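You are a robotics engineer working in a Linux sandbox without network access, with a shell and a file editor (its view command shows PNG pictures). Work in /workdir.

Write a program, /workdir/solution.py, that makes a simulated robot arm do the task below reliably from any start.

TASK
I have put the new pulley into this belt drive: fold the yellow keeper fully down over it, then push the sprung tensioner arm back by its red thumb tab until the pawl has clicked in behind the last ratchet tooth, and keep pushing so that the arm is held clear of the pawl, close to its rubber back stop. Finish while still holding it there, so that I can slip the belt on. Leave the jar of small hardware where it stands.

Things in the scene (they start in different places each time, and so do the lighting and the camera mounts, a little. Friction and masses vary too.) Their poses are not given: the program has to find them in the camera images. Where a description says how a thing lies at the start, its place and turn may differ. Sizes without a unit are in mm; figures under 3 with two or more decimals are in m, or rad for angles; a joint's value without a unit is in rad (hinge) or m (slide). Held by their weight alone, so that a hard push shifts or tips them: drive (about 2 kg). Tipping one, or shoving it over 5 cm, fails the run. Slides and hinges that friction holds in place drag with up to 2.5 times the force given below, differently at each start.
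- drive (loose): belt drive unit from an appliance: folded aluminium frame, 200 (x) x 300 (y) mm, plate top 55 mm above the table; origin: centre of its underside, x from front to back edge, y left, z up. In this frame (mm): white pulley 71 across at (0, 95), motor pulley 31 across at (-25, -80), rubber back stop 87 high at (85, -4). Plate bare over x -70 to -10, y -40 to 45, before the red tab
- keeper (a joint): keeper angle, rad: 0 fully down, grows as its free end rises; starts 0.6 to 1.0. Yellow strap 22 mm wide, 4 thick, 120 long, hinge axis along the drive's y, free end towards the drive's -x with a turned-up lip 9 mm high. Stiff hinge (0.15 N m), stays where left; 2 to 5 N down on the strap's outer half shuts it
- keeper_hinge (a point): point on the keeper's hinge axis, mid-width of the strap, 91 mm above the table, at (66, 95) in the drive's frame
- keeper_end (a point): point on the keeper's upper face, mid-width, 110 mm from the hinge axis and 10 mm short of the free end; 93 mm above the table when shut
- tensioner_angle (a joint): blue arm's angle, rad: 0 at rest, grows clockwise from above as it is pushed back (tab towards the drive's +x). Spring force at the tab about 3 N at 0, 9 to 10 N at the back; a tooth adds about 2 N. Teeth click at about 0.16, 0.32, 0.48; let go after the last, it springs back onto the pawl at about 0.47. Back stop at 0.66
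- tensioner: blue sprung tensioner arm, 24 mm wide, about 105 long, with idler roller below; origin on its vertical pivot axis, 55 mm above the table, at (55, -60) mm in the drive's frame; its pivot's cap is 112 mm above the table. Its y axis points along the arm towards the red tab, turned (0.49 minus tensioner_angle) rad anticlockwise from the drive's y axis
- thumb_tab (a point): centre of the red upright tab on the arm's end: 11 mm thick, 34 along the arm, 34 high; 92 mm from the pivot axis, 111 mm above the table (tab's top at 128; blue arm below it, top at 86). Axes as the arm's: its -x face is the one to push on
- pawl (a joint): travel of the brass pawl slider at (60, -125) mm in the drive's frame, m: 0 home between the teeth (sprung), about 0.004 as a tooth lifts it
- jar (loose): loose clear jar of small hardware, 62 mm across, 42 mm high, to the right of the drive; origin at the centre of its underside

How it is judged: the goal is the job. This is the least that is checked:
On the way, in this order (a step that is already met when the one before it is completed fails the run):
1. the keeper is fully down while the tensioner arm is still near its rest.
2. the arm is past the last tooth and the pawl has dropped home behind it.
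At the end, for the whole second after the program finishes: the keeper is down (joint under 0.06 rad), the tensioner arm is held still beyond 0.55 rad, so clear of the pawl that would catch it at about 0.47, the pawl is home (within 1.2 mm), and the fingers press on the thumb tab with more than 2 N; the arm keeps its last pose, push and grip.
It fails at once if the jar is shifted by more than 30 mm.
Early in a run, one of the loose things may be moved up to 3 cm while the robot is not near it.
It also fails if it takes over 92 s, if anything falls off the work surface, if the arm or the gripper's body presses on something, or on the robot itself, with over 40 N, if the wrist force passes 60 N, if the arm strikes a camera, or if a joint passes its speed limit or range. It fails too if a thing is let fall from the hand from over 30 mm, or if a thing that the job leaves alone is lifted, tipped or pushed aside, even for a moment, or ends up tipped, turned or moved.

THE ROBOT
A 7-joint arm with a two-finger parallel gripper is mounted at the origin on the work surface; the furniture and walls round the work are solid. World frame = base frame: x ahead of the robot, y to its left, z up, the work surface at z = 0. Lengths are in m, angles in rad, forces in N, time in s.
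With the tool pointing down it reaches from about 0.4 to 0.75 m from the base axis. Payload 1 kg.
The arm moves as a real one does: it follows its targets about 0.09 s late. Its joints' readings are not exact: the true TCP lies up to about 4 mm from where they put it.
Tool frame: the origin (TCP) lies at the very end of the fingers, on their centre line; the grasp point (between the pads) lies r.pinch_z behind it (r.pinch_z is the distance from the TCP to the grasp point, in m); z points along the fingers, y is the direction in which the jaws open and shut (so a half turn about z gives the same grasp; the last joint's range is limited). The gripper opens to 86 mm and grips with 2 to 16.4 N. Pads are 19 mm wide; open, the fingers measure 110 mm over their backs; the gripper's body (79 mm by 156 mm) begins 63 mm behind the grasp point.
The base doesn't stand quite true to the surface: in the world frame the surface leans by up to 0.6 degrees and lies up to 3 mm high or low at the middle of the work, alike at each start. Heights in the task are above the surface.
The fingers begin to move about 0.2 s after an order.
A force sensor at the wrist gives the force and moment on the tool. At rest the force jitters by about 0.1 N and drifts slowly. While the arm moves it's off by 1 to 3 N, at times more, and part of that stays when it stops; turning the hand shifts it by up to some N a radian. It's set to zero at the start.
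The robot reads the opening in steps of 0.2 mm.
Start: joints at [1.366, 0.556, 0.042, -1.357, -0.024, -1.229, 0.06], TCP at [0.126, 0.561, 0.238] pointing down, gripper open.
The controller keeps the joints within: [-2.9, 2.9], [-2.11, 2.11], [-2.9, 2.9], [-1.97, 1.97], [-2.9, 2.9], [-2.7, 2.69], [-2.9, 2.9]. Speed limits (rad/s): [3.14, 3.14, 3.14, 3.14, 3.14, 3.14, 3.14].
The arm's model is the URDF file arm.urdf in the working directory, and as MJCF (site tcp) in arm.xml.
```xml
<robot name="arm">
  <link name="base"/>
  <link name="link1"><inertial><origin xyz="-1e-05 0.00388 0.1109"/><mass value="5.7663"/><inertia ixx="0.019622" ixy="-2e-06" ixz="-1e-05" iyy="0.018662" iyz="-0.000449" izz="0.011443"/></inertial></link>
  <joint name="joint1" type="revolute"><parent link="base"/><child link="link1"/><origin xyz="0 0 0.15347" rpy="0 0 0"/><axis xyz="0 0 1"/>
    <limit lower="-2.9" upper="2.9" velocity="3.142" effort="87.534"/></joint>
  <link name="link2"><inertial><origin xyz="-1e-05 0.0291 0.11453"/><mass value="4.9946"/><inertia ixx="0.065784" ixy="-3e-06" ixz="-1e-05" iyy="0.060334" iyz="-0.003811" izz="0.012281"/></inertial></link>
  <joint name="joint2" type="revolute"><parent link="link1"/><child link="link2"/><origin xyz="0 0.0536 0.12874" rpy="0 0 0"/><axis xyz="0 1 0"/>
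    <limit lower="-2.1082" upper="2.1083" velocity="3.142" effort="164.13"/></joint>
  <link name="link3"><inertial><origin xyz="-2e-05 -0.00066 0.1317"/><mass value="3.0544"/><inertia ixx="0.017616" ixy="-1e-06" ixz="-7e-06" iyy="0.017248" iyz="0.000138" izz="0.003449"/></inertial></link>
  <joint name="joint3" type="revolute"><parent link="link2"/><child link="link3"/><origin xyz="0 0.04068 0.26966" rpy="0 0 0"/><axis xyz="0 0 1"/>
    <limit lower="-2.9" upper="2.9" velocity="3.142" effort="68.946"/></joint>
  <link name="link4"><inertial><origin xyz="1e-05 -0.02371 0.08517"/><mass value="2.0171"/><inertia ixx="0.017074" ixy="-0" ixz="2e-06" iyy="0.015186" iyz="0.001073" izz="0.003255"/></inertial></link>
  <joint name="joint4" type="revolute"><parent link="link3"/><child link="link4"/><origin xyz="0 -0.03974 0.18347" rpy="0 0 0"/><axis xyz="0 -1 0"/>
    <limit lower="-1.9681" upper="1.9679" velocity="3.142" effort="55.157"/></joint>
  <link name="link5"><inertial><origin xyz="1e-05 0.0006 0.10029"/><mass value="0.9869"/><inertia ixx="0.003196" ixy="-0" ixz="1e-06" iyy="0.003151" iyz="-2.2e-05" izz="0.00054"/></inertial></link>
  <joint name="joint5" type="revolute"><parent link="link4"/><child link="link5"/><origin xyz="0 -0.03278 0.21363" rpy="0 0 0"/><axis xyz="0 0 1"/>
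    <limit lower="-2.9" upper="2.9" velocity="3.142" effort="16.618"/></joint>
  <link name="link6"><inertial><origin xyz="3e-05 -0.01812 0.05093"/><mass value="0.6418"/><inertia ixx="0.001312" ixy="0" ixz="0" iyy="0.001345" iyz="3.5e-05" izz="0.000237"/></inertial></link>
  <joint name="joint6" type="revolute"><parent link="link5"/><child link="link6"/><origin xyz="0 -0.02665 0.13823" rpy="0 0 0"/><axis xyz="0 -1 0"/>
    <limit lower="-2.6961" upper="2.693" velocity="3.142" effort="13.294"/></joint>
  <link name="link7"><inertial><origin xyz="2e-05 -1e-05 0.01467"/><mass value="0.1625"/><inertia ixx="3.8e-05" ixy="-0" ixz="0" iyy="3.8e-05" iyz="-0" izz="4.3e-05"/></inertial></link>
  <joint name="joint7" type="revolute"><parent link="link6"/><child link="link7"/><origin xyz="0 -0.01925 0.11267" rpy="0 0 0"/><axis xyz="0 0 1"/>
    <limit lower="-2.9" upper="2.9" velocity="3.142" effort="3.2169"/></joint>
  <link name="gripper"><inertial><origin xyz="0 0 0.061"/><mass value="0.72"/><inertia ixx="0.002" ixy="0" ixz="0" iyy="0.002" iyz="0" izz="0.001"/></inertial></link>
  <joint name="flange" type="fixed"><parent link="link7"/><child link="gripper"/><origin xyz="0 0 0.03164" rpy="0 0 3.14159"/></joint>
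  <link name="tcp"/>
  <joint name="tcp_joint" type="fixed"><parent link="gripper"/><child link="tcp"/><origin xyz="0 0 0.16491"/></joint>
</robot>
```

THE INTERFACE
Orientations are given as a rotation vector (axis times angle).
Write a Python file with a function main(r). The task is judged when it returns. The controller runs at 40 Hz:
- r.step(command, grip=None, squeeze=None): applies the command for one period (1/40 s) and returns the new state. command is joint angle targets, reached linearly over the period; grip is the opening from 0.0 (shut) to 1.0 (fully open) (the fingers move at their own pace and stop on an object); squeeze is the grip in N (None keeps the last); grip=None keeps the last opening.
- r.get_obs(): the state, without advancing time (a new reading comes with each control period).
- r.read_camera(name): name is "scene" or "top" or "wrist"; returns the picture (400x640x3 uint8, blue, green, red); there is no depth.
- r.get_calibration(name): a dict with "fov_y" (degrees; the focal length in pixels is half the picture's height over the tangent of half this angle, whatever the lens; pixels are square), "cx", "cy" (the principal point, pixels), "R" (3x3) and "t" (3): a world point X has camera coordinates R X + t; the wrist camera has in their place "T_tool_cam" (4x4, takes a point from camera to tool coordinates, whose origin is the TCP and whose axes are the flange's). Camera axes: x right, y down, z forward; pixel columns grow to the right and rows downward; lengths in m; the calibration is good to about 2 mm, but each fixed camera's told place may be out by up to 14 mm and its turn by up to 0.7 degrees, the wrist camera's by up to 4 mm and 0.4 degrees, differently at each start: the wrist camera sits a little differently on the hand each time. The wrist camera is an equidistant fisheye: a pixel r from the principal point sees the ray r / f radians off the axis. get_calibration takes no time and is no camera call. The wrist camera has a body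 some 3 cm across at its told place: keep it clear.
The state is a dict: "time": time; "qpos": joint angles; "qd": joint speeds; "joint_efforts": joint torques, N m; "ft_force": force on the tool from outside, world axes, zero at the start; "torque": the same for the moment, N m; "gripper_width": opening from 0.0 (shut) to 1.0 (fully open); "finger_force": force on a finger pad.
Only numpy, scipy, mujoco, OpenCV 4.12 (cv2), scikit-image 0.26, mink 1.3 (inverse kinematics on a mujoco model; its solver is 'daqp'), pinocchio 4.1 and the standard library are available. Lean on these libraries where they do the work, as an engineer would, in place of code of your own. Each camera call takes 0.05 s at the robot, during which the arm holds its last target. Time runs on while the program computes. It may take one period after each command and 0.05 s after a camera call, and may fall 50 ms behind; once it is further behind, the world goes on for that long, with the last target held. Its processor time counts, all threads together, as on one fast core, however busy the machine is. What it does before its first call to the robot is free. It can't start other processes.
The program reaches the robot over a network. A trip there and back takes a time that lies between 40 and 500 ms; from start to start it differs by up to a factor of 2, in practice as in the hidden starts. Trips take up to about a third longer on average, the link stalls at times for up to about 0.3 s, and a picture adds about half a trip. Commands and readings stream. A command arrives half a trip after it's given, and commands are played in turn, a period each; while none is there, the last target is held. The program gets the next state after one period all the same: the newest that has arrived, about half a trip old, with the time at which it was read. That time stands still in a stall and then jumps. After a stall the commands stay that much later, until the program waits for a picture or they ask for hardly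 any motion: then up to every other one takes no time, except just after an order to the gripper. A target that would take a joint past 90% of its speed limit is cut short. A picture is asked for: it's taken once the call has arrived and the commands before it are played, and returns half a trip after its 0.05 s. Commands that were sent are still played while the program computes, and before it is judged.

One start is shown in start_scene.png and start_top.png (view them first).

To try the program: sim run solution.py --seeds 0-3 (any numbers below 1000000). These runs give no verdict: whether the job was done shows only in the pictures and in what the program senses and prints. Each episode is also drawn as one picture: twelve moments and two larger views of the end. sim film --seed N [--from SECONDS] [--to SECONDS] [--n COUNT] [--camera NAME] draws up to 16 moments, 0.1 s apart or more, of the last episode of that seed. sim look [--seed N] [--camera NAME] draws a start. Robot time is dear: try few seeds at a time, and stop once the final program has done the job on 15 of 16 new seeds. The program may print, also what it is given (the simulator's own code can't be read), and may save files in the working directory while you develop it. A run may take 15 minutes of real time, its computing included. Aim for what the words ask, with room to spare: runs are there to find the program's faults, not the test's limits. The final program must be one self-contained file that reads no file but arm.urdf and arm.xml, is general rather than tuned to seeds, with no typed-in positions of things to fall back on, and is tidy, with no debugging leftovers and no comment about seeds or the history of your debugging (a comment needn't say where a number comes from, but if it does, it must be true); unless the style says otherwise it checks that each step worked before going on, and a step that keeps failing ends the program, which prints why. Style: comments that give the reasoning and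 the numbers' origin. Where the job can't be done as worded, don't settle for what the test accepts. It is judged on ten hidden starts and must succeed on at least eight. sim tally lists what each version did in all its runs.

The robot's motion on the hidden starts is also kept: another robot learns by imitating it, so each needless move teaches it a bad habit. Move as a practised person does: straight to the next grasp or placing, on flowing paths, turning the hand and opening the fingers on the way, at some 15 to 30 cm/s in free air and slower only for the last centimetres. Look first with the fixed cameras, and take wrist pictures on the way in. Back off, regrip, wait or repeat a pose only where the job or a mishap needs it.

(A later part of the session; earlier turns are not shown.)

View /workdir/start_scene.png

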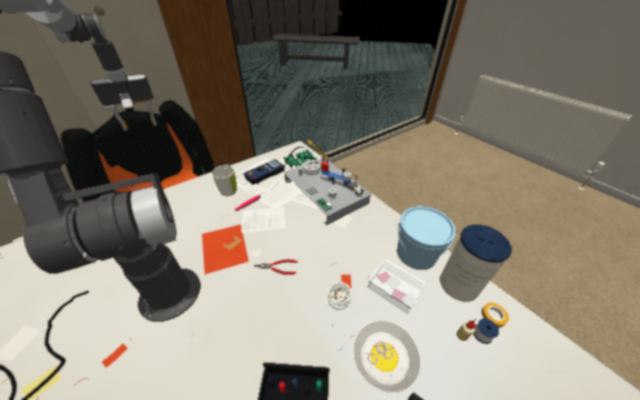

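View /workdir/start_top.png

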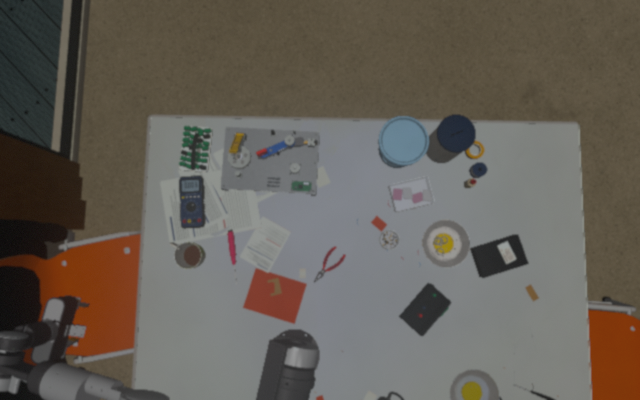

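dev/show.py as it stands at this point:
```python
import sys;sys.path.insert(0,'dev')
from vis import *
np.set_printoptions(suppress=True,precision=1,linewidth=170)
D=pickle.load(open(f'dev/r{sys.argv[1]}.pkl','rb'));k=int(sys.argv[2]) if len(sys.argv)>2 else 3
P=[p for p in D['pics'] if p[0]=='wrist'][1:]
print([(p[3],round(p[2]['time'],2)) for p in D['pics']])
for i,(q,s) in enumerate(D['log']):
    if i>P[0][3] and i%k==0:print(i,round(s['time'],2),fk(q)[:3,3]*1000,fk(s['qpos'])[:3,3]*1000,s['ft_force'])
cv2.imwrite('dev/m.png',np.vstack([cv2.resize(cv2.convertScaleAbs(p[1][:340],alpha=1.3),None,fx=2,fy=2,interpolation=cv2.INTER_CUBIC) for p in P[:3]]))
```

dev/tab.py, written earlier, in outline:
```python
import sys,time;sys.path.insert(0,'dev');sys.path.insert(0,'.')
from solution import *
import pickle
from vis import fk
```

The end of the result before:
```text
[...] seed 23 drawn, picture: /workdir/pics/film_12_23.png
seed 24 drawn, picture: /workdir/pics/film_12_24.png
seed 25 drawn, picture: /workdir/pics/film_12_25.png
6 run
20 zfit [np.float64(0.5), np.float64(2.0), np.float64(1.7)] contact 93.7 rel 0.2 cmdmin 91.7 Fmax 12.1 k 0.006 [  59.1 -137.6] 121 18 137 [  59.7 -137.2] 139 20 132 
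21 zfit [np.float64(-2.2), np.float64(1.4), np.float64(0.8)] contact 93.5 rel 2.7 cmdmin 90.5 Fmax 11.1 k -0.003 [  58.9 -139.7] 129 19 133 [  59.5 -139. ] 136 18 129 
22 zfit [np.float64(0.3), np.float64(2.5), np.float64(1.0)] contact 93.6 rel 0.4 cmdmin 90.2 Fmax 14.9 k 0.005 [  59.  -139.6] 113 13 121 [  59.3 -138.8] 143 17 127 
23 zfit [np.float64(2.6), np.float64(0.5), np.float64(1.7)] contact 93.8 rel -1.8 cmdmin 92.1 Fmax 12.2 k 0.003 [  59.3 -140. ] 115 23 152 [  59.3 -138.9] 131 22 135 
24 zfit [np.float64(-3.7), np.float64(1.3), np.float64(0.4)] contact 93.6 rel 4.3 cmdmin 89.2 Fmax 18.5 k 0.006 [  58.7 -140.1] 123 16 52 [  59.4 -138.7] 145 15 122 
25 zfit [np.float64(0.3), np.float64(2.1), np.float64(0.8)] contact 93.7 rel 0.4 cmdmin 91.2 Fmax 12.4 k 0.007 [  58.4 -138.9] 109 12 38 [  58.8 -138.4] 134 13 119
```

```bash
cd /workdir; sim film --seed 22 --from 3.0 --to 9 --n 16 --camera top; python3 dev/show.py 25 4 | head -42;  python3 dev/show.py 22 4 | head -48; python3 - <<'E'
import sys;sys.path.insert(0,'dev')
from tab import *
for sd in (2,9,13,4,20,21,22,23,24,25):
    D,V=views(sd);p=[p for p in D['pics'] if p[0]=='top'][0];d=spot_drive(p[1],Camera.from_calibration(D['cal']['top']));print(sd,d.origin-V[0][3].origin,round(d.yaw-V[0][3].yaw,3),V[0][0][2]['time'])
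E
```

View /workdir/dev/m.png

```text
picture: /workdir/pics/part_1_22.png
[(0, 0.33), (0, 0.82), (121, 4.34), (270, 8.62), (356, 11.49), (396, 13.07)]
124 4.53 [515.   83.7 229.9] [514.6  84.5 230.1] [-0.2  0.5  0.2]
128 4.62 [517.1  80.  228.5] [514.6  84.6 230. ] [-0.2  0.6  0.1]
132 4.72 [521.9  72.2 223.7] [514.7  84.  230. ] [-0.3  0.4  0.3]
136 4.83 [528.5  62.8 213.1] [514.7  84.  230. ] [-0.2  0.6  0.1]
140 4.92 [534.3  55.6 197.9] [515.2  83.4 229.8] [-0.1  0.6  0.1]
144 5.03 [537.7  51.5 180.9] [517.4  78.8 228.1] [-0.8  0.8  0.7]
148 5.12 [537.2  49.8 164.7] [523.6  70.  222.1] [-0.5 -0.1  0.9]
152 5.22 [531.5  49.5 154.8] [530.5  60.1 209.8] [-0.4  0.6  0.3]
156 5.33 [524.2  49.4 147.9] [538.9  53.6 195.2] [ 0.8  0.5 -0.4]
160 5.42 [517.7  49.3 140.3] [541.6  50.2 177.8] [ 1.2  0.5 -0.3]
164 5.53 [512.   49.3 132.1] [539.1  48.7 161.8] [ 0.6  0.1 -0.5]
168 5.62 [507.3  49.2 123.3] [532.9  48.4 152.8] [-0.5  0.8  0.6]
172 5.72 [503.4  49.2 114.2] [527.2  47.9 144.4] [1.1 1.4 1.6]
176 5.83 [500.8  49.1 106. ] [521.9  47.4 136.4] [2.  1.3 1.5]
180 5.92 [499.4  49.1 100. ] [513.9  46.7 128.1] [1.7 0.9 0.8]
184 6.03 [498.7  49.1  95.9] [508.3  47.2 121.3] [1.7 0.4 1.2]
188 6.12 [498.5  49.1  94.3] [504.8  47.9 115.4] [1.1 0.1 1.3]
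192 6.22 [498.5  49.1  93.9] [502.5  48.3 108.4] [1.6 0.4 2. ]
196 6.33 [498.5  49.1  93.5] [500.1  48.8 101.3] [1.3 0.7 1.1]
200 6.42 [498.5  49.1  93.1] [499.   49.   96.5] [1.6 0.2 1.3]
204 6.53 [498.5  49.1  92.7] [498.9  49.   94.7] [ 1.7 -0.2  1.3]
208 6.62 [498.5  49.1  92.3] [498.9  49.   94.2] [ 1.6 -0.5  1.6]
212 6.71 [498.5  49.1  91.9] [498.9  49.   93.9] [ 1.6 -0.1  1.9]
216 6.82 [498.5  49.1  91.5] [498.9  49.   93.7] [1.  0.1 4.4]
220 6.91 [498.5  49.1  91.2] [498.9  49.   93.7] [0.5 0.1 6.6]
224 7.01 [498.5  49.1  92.2] [498.9  49.   93.6] [0.1 0.3 8.3]
228 7.12 [498.5  49.   96.1] [498.9  49.   93.5] [-0.5  0.4 10.1]
232 7.22 [498.4  47.9 104. ] [498.9  49.   93.5] [-0.7  0.5 11.9]
236 7.32 [498.1  39.8 113.2] [498.9  49.   93.5] [-0.9  0.6 12.4]
240 7.42 [497.9  24.8 116.9] [498.9  49.   93.5] [-0.2  0.4 11.2]
244 7.53 [498.5   9.  117.6] [498.3  49.   93.9] [ 4.1  0.4 -1.1]
248 7.62 [500.   -6.7 116.9] [495.6  49.1  99.2] [ 3.7  1.2 -2.3]
252 7.72 [503.1 -21.5 115.3] [490.3  40.4 107.6] [-1.4  1.5 -0.2]
256 7.83 [507.4 -31.8 113. ] [491.3  25.1 111.1] [-0.7 -0.3  0.2]
260 7.92 [511.4 -36.4 110.9] [491.8  13.8 111.1] [ 0.2  1.  -0.1]
264 8.03 [512.7 -37.3 110.3] [493.1  -4.8 112. ] [ 0.  -0.3  0.7]
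268 8.12 [512.7 -37.3 110.3] [497.3 -17.4 112.9] [0.5 0.5 0.5]
272 8.91 [512.9 -37.3 110.3] [512.1 -36.6 110. ] [-0.1  0.2 -0.1]
276 9.01 [515.9 -38.2 110.5] [512.3 -37.  110.1] [-0.1  0.2 -0. ]
280 9.12 [522.6 -40.1 110.9] [512.3 -37.1 110.1] [-0.   0.3  0. ]
284 9.22 [529.8 -42.2 111.4] [512.4 -37.2 110.2] [-0.   0.4  0.2]
[(0, 0.5), (0, 1.23), (114, 4.69), (277, 9.64), (363, 12.62), (403, 14.42)]
116 4.69 [526.  153.1 230. ] [525.7 152.9 230.3] [-0.1  1.3 -0. ]
120 5.03 [527.  150.2 229. ] [525.8 153.4 230.1] [-0.1  1.6  0.2]
124 5.11 [530.1 142.6 225.5] [525.8 153.1 230.1] [-0.1  1.5 -0.1]
128 5.21 [535.2 132.1 216.7] [525.9 152.9 230. ] [-0.2  1.7 -0. ]
132 5.31 [540.7 123.2 202.4] [526.  152.8 230. ] [-0.1  1.5  0. ]
136 5.42 [543.9 118.2 185.7] [526.  152.7 230. ] [-0.   1.5 -0. ]
140 5.52 [542.3 116.  170.7] [526.2 152.3 229.9] [-0.1  1.9  0.3]
144 5.62 [534.9 115.  163.1] [528.2 147.3 228.5] [-0.5  2.1  0.5]
148 5.72 [526.7 114.1 157.4] [534.2 138.9 224.7] [-0.5  1.5  0.6]
152 5.83 [519.2 113.3 150.9] [541.2 125.9 210.9] [0.6 0.6 0.6]
156 5.93 [512.4 112.5 143.6] [544.5 118.5 193.2] [ 0.2  0.5 -0. ]
160 6.03 [506.4 111.9 135.7] [545.2 115.1 176.1] [ 0.1  1.7 -0.3]
164 6.11 [501.3 111.3 127.1] [541.1 113.8 166.2] [-0.5  1.3 -0.8]
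168 6.22 [497.  110.8 118.1] [534.  112.8 157.8] [0.4 2.5 2.2]
172 6.33 [493.9 110.5 109.2] [526.5 110.8 150.4] [1.9 2.3 1.2]
176 6.42 [492.1 110.3 102.3] [519.8 109.4 143.9] [1.6 2.  0.4]
180 6.53 [491.1 110.1  97.5] [512.8 108.4 136.5] [1.7 1.5 0.7]
184 6.62 [490.7 110.1  94.7] [505.7 108.4 129.3] [1.4 0.6 1.3]
188 6.72 [490.7 110.1  94. ] [500.3 108.9 122.2] [1.3 1.3 0.8]
192 6.83 [490.7 110.1  93.6] [497.1 109.4 116.6] [0.7 0.7 1.6]
196 6.92 [490.7 110.1  93.2] [494.3 109.7 108.3] [1.4 0.8 0.9]
200 7.0 [490.7 110.1  92.8] [492.6 110.  102.7] [1.6 0.4 0.8]
204 7.12 [490.7 110.1  92.4] [492.  110.   96.8] [1.9 0.6 1.2]
208 7.22 [490.7 110.1  92. ] [491.9 110.   94.9] [2.  0.8 0.9]
212 7.33 [490.7 110.1  91.6] [491.9 110.   94.5] [2.3 0.8 1.3]
216 7.42 [490.7 110.1  91.2] [491.8 110.   94. ] [2.5 0.7 1. ]
220 7.49 [490.7 110.1  90.8] [491.8 110.   93.8] [2.6 0.7 2.3]
224 7.62 [490.7 110.1  90.4] [491.8 110.   93.7] [2.2 0.8 4.9]
228 7.73 [490.7 110.1  90.3] [491.8 110.   93.6] [1.7 1.  7.5]
232 7.79 [490.7 110.1  91.9] [491.9 110.   93.6] [1.4 1.  8.5]
236 7.92 [490.7 110.   96.6] [491.9 110.   93.5] [ 0.7  1.  10.6]
240 8.02 [490.7 107.8 105.6] [491.9 110.   93.4] [ 0.4  1.1 12. ]
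244 8.12 [491.4  97.5 113.8] [491.9 110.   93.4] [ 0.   1.1 13.3]
248 8.22 [493.   82.  116.7] [491.9 110.   93.3] [-0.4  1.2 14.8]
252 8.32 [495.3  66.4 117.1] [491.9 110.   93.3] [-0.3  1.1 14.7]
256 8.43 [498.7  51.  116.4] [491.8 110.   93.4] [ 1.8  1.2 12.1]
260 8.53 [503.5  37.4 114.7] [489.9 109.9  94.7] [ 6.1  1.3 -2.8]
264 8.62 [508.8  29.  112.4] [483.8 108.1 102.4] [0.1 4.  0.9]
268 8.73 [512.6  25.9 110.6] [484.8  92.8 108.5] [-0.3  1.   0.7]
272 8.83 [513.4  25.6 110.3] [485.6  82.2 109.5] [-0.3  2.3  0.2]
276 8.93 [513.4  25.6 110.3] [488.4  65.3 109.9] [ 0.9  0.4 -0.3]
280 9.84 [513.9  25.5 110.3] [512.6  27.4 109.3] [-0.3  0.8  0. ]
284 9.93 [518.2  24.7 110.6] [512.8  27.2 109.4] [-0.3  0.9 -0.2]
288 10.03 [525.3  23.5 111.2] [512.9  26.4 109.5] [-0.1  0.8 -0. ]
292 10.13 [532.7  22.3 111.8] [512.9  26.  109.6] [-0.2  1.   0.1]
296 10.22 [539.9  21.3 112.3] [513.   25.9 109.6] [-0.3  1.1  0. ]
300 10.33 [544.7  23.3 112.5] [513.1  25.7 109.7] [-0.6  0.6  0. ]
2 [-2.462 -2.574 -0.889] -0.036 4.4583
9 [-7.355  0.862  0.887] -0.077 4.4
13 [20.542 39.858  0.327] 0.049 4.4333
4 [-30.384  17.053   0.961] -0.066 4.6167
20 [-2.943 13.171 -0.528] -0.006 4.0333
21 [-0.224 48.299  2.227] -0.058 4.3
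22 [-4.    -1.048 -0.276] -0.027 4.6917
23 [-8.194 16.204 -2.65 ] -0.058 3.7833
24 [-4.217 52.413  3.708] -0.044 4.025
25 [-13.368  -6.024  -0.26 ] 0.075 4.3417
```

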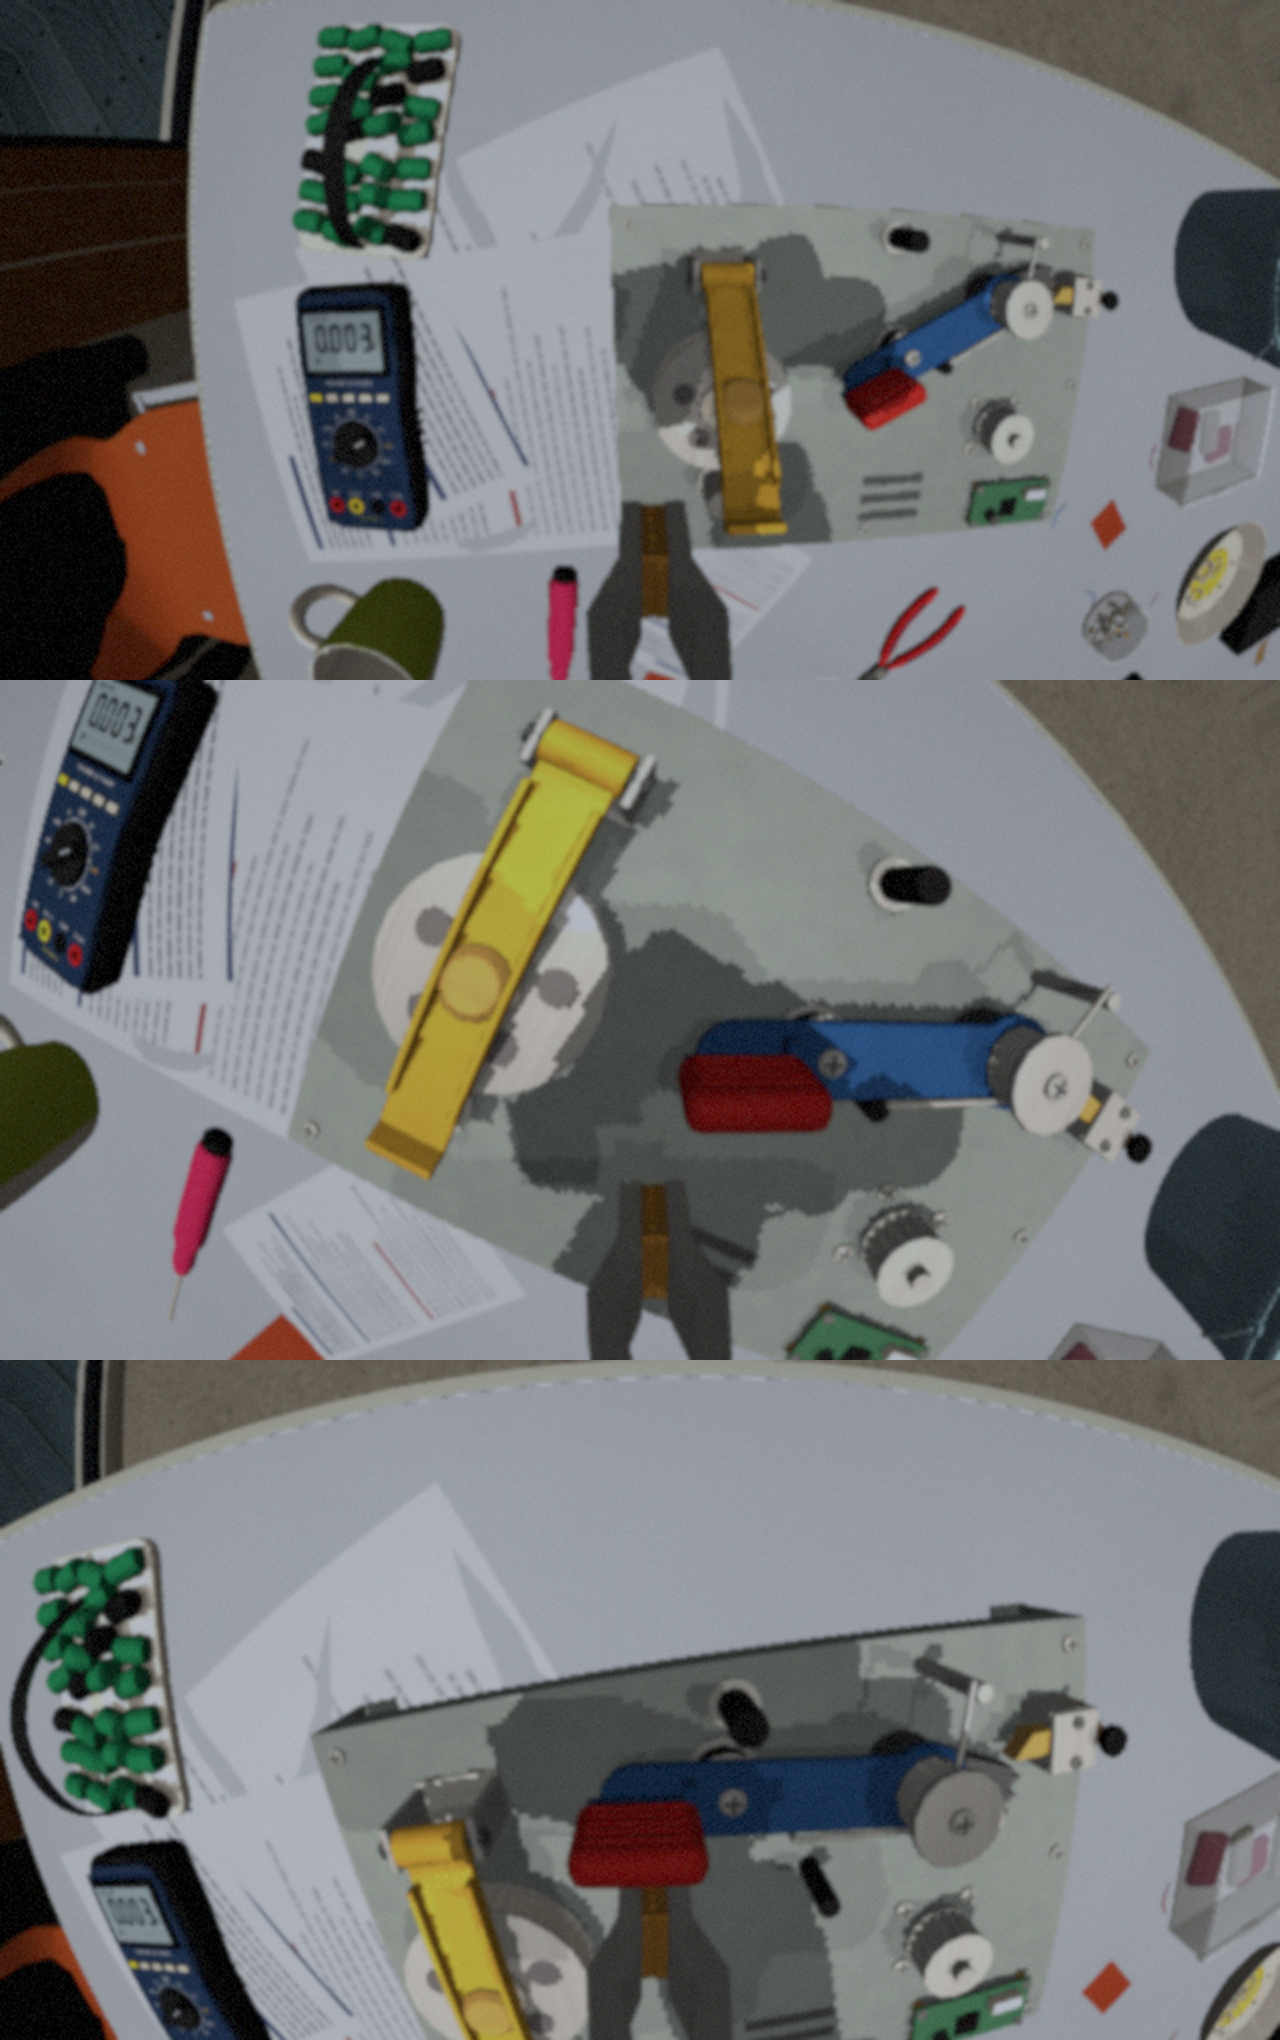

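View /workdir/pics/part_1_22.png

```bash
cd /workdir; sim film --seed 22 --from 4.4 --to 8.9 --n 16 --camera wrist; sim film --seed 25 --from 4.0 --to 8.5 --n 16 --camera wrist
```

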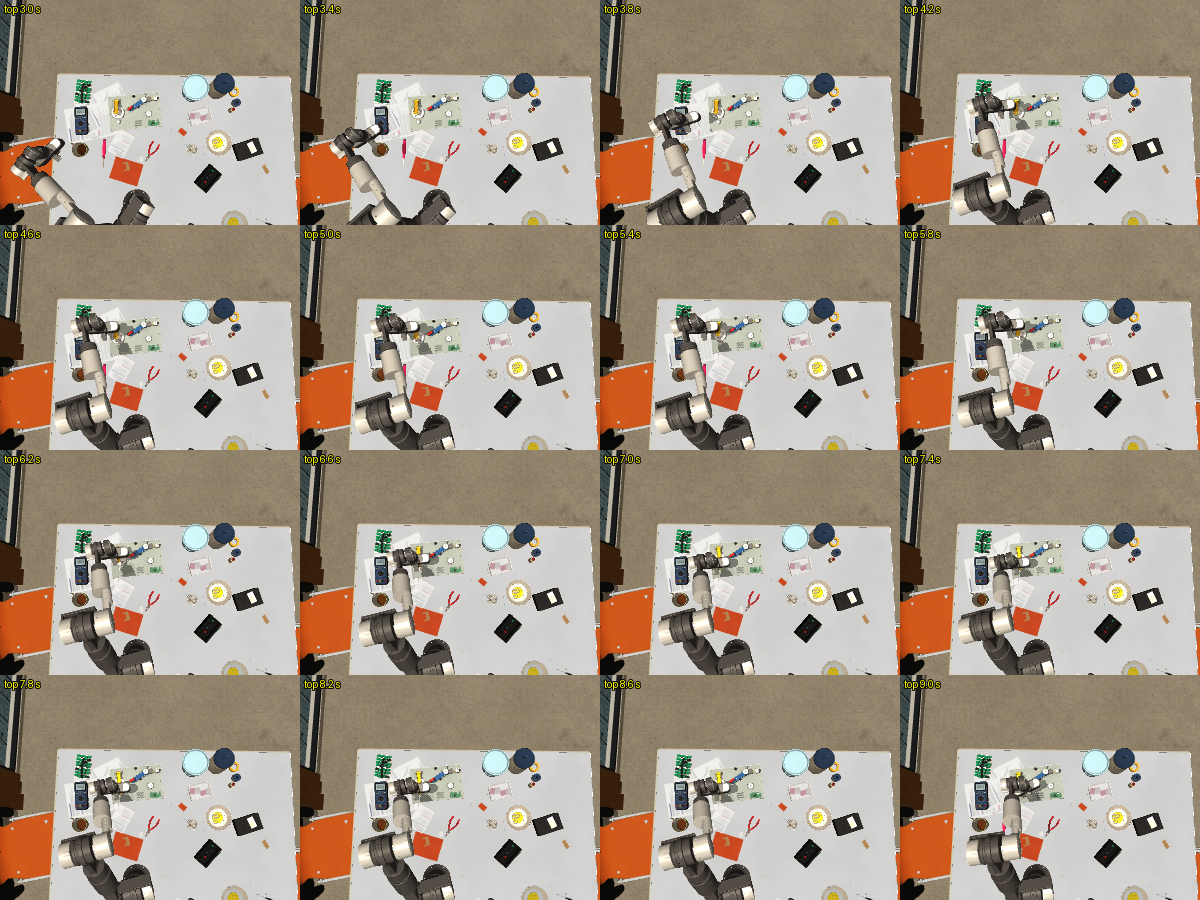

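```text
picture: /workdir/pics/part_2_22.png
picture: /workdir/pics/part_3_25.png
```

View /workdir/pics/part_2_22.png

View /workdir/pics/part_3_25.png

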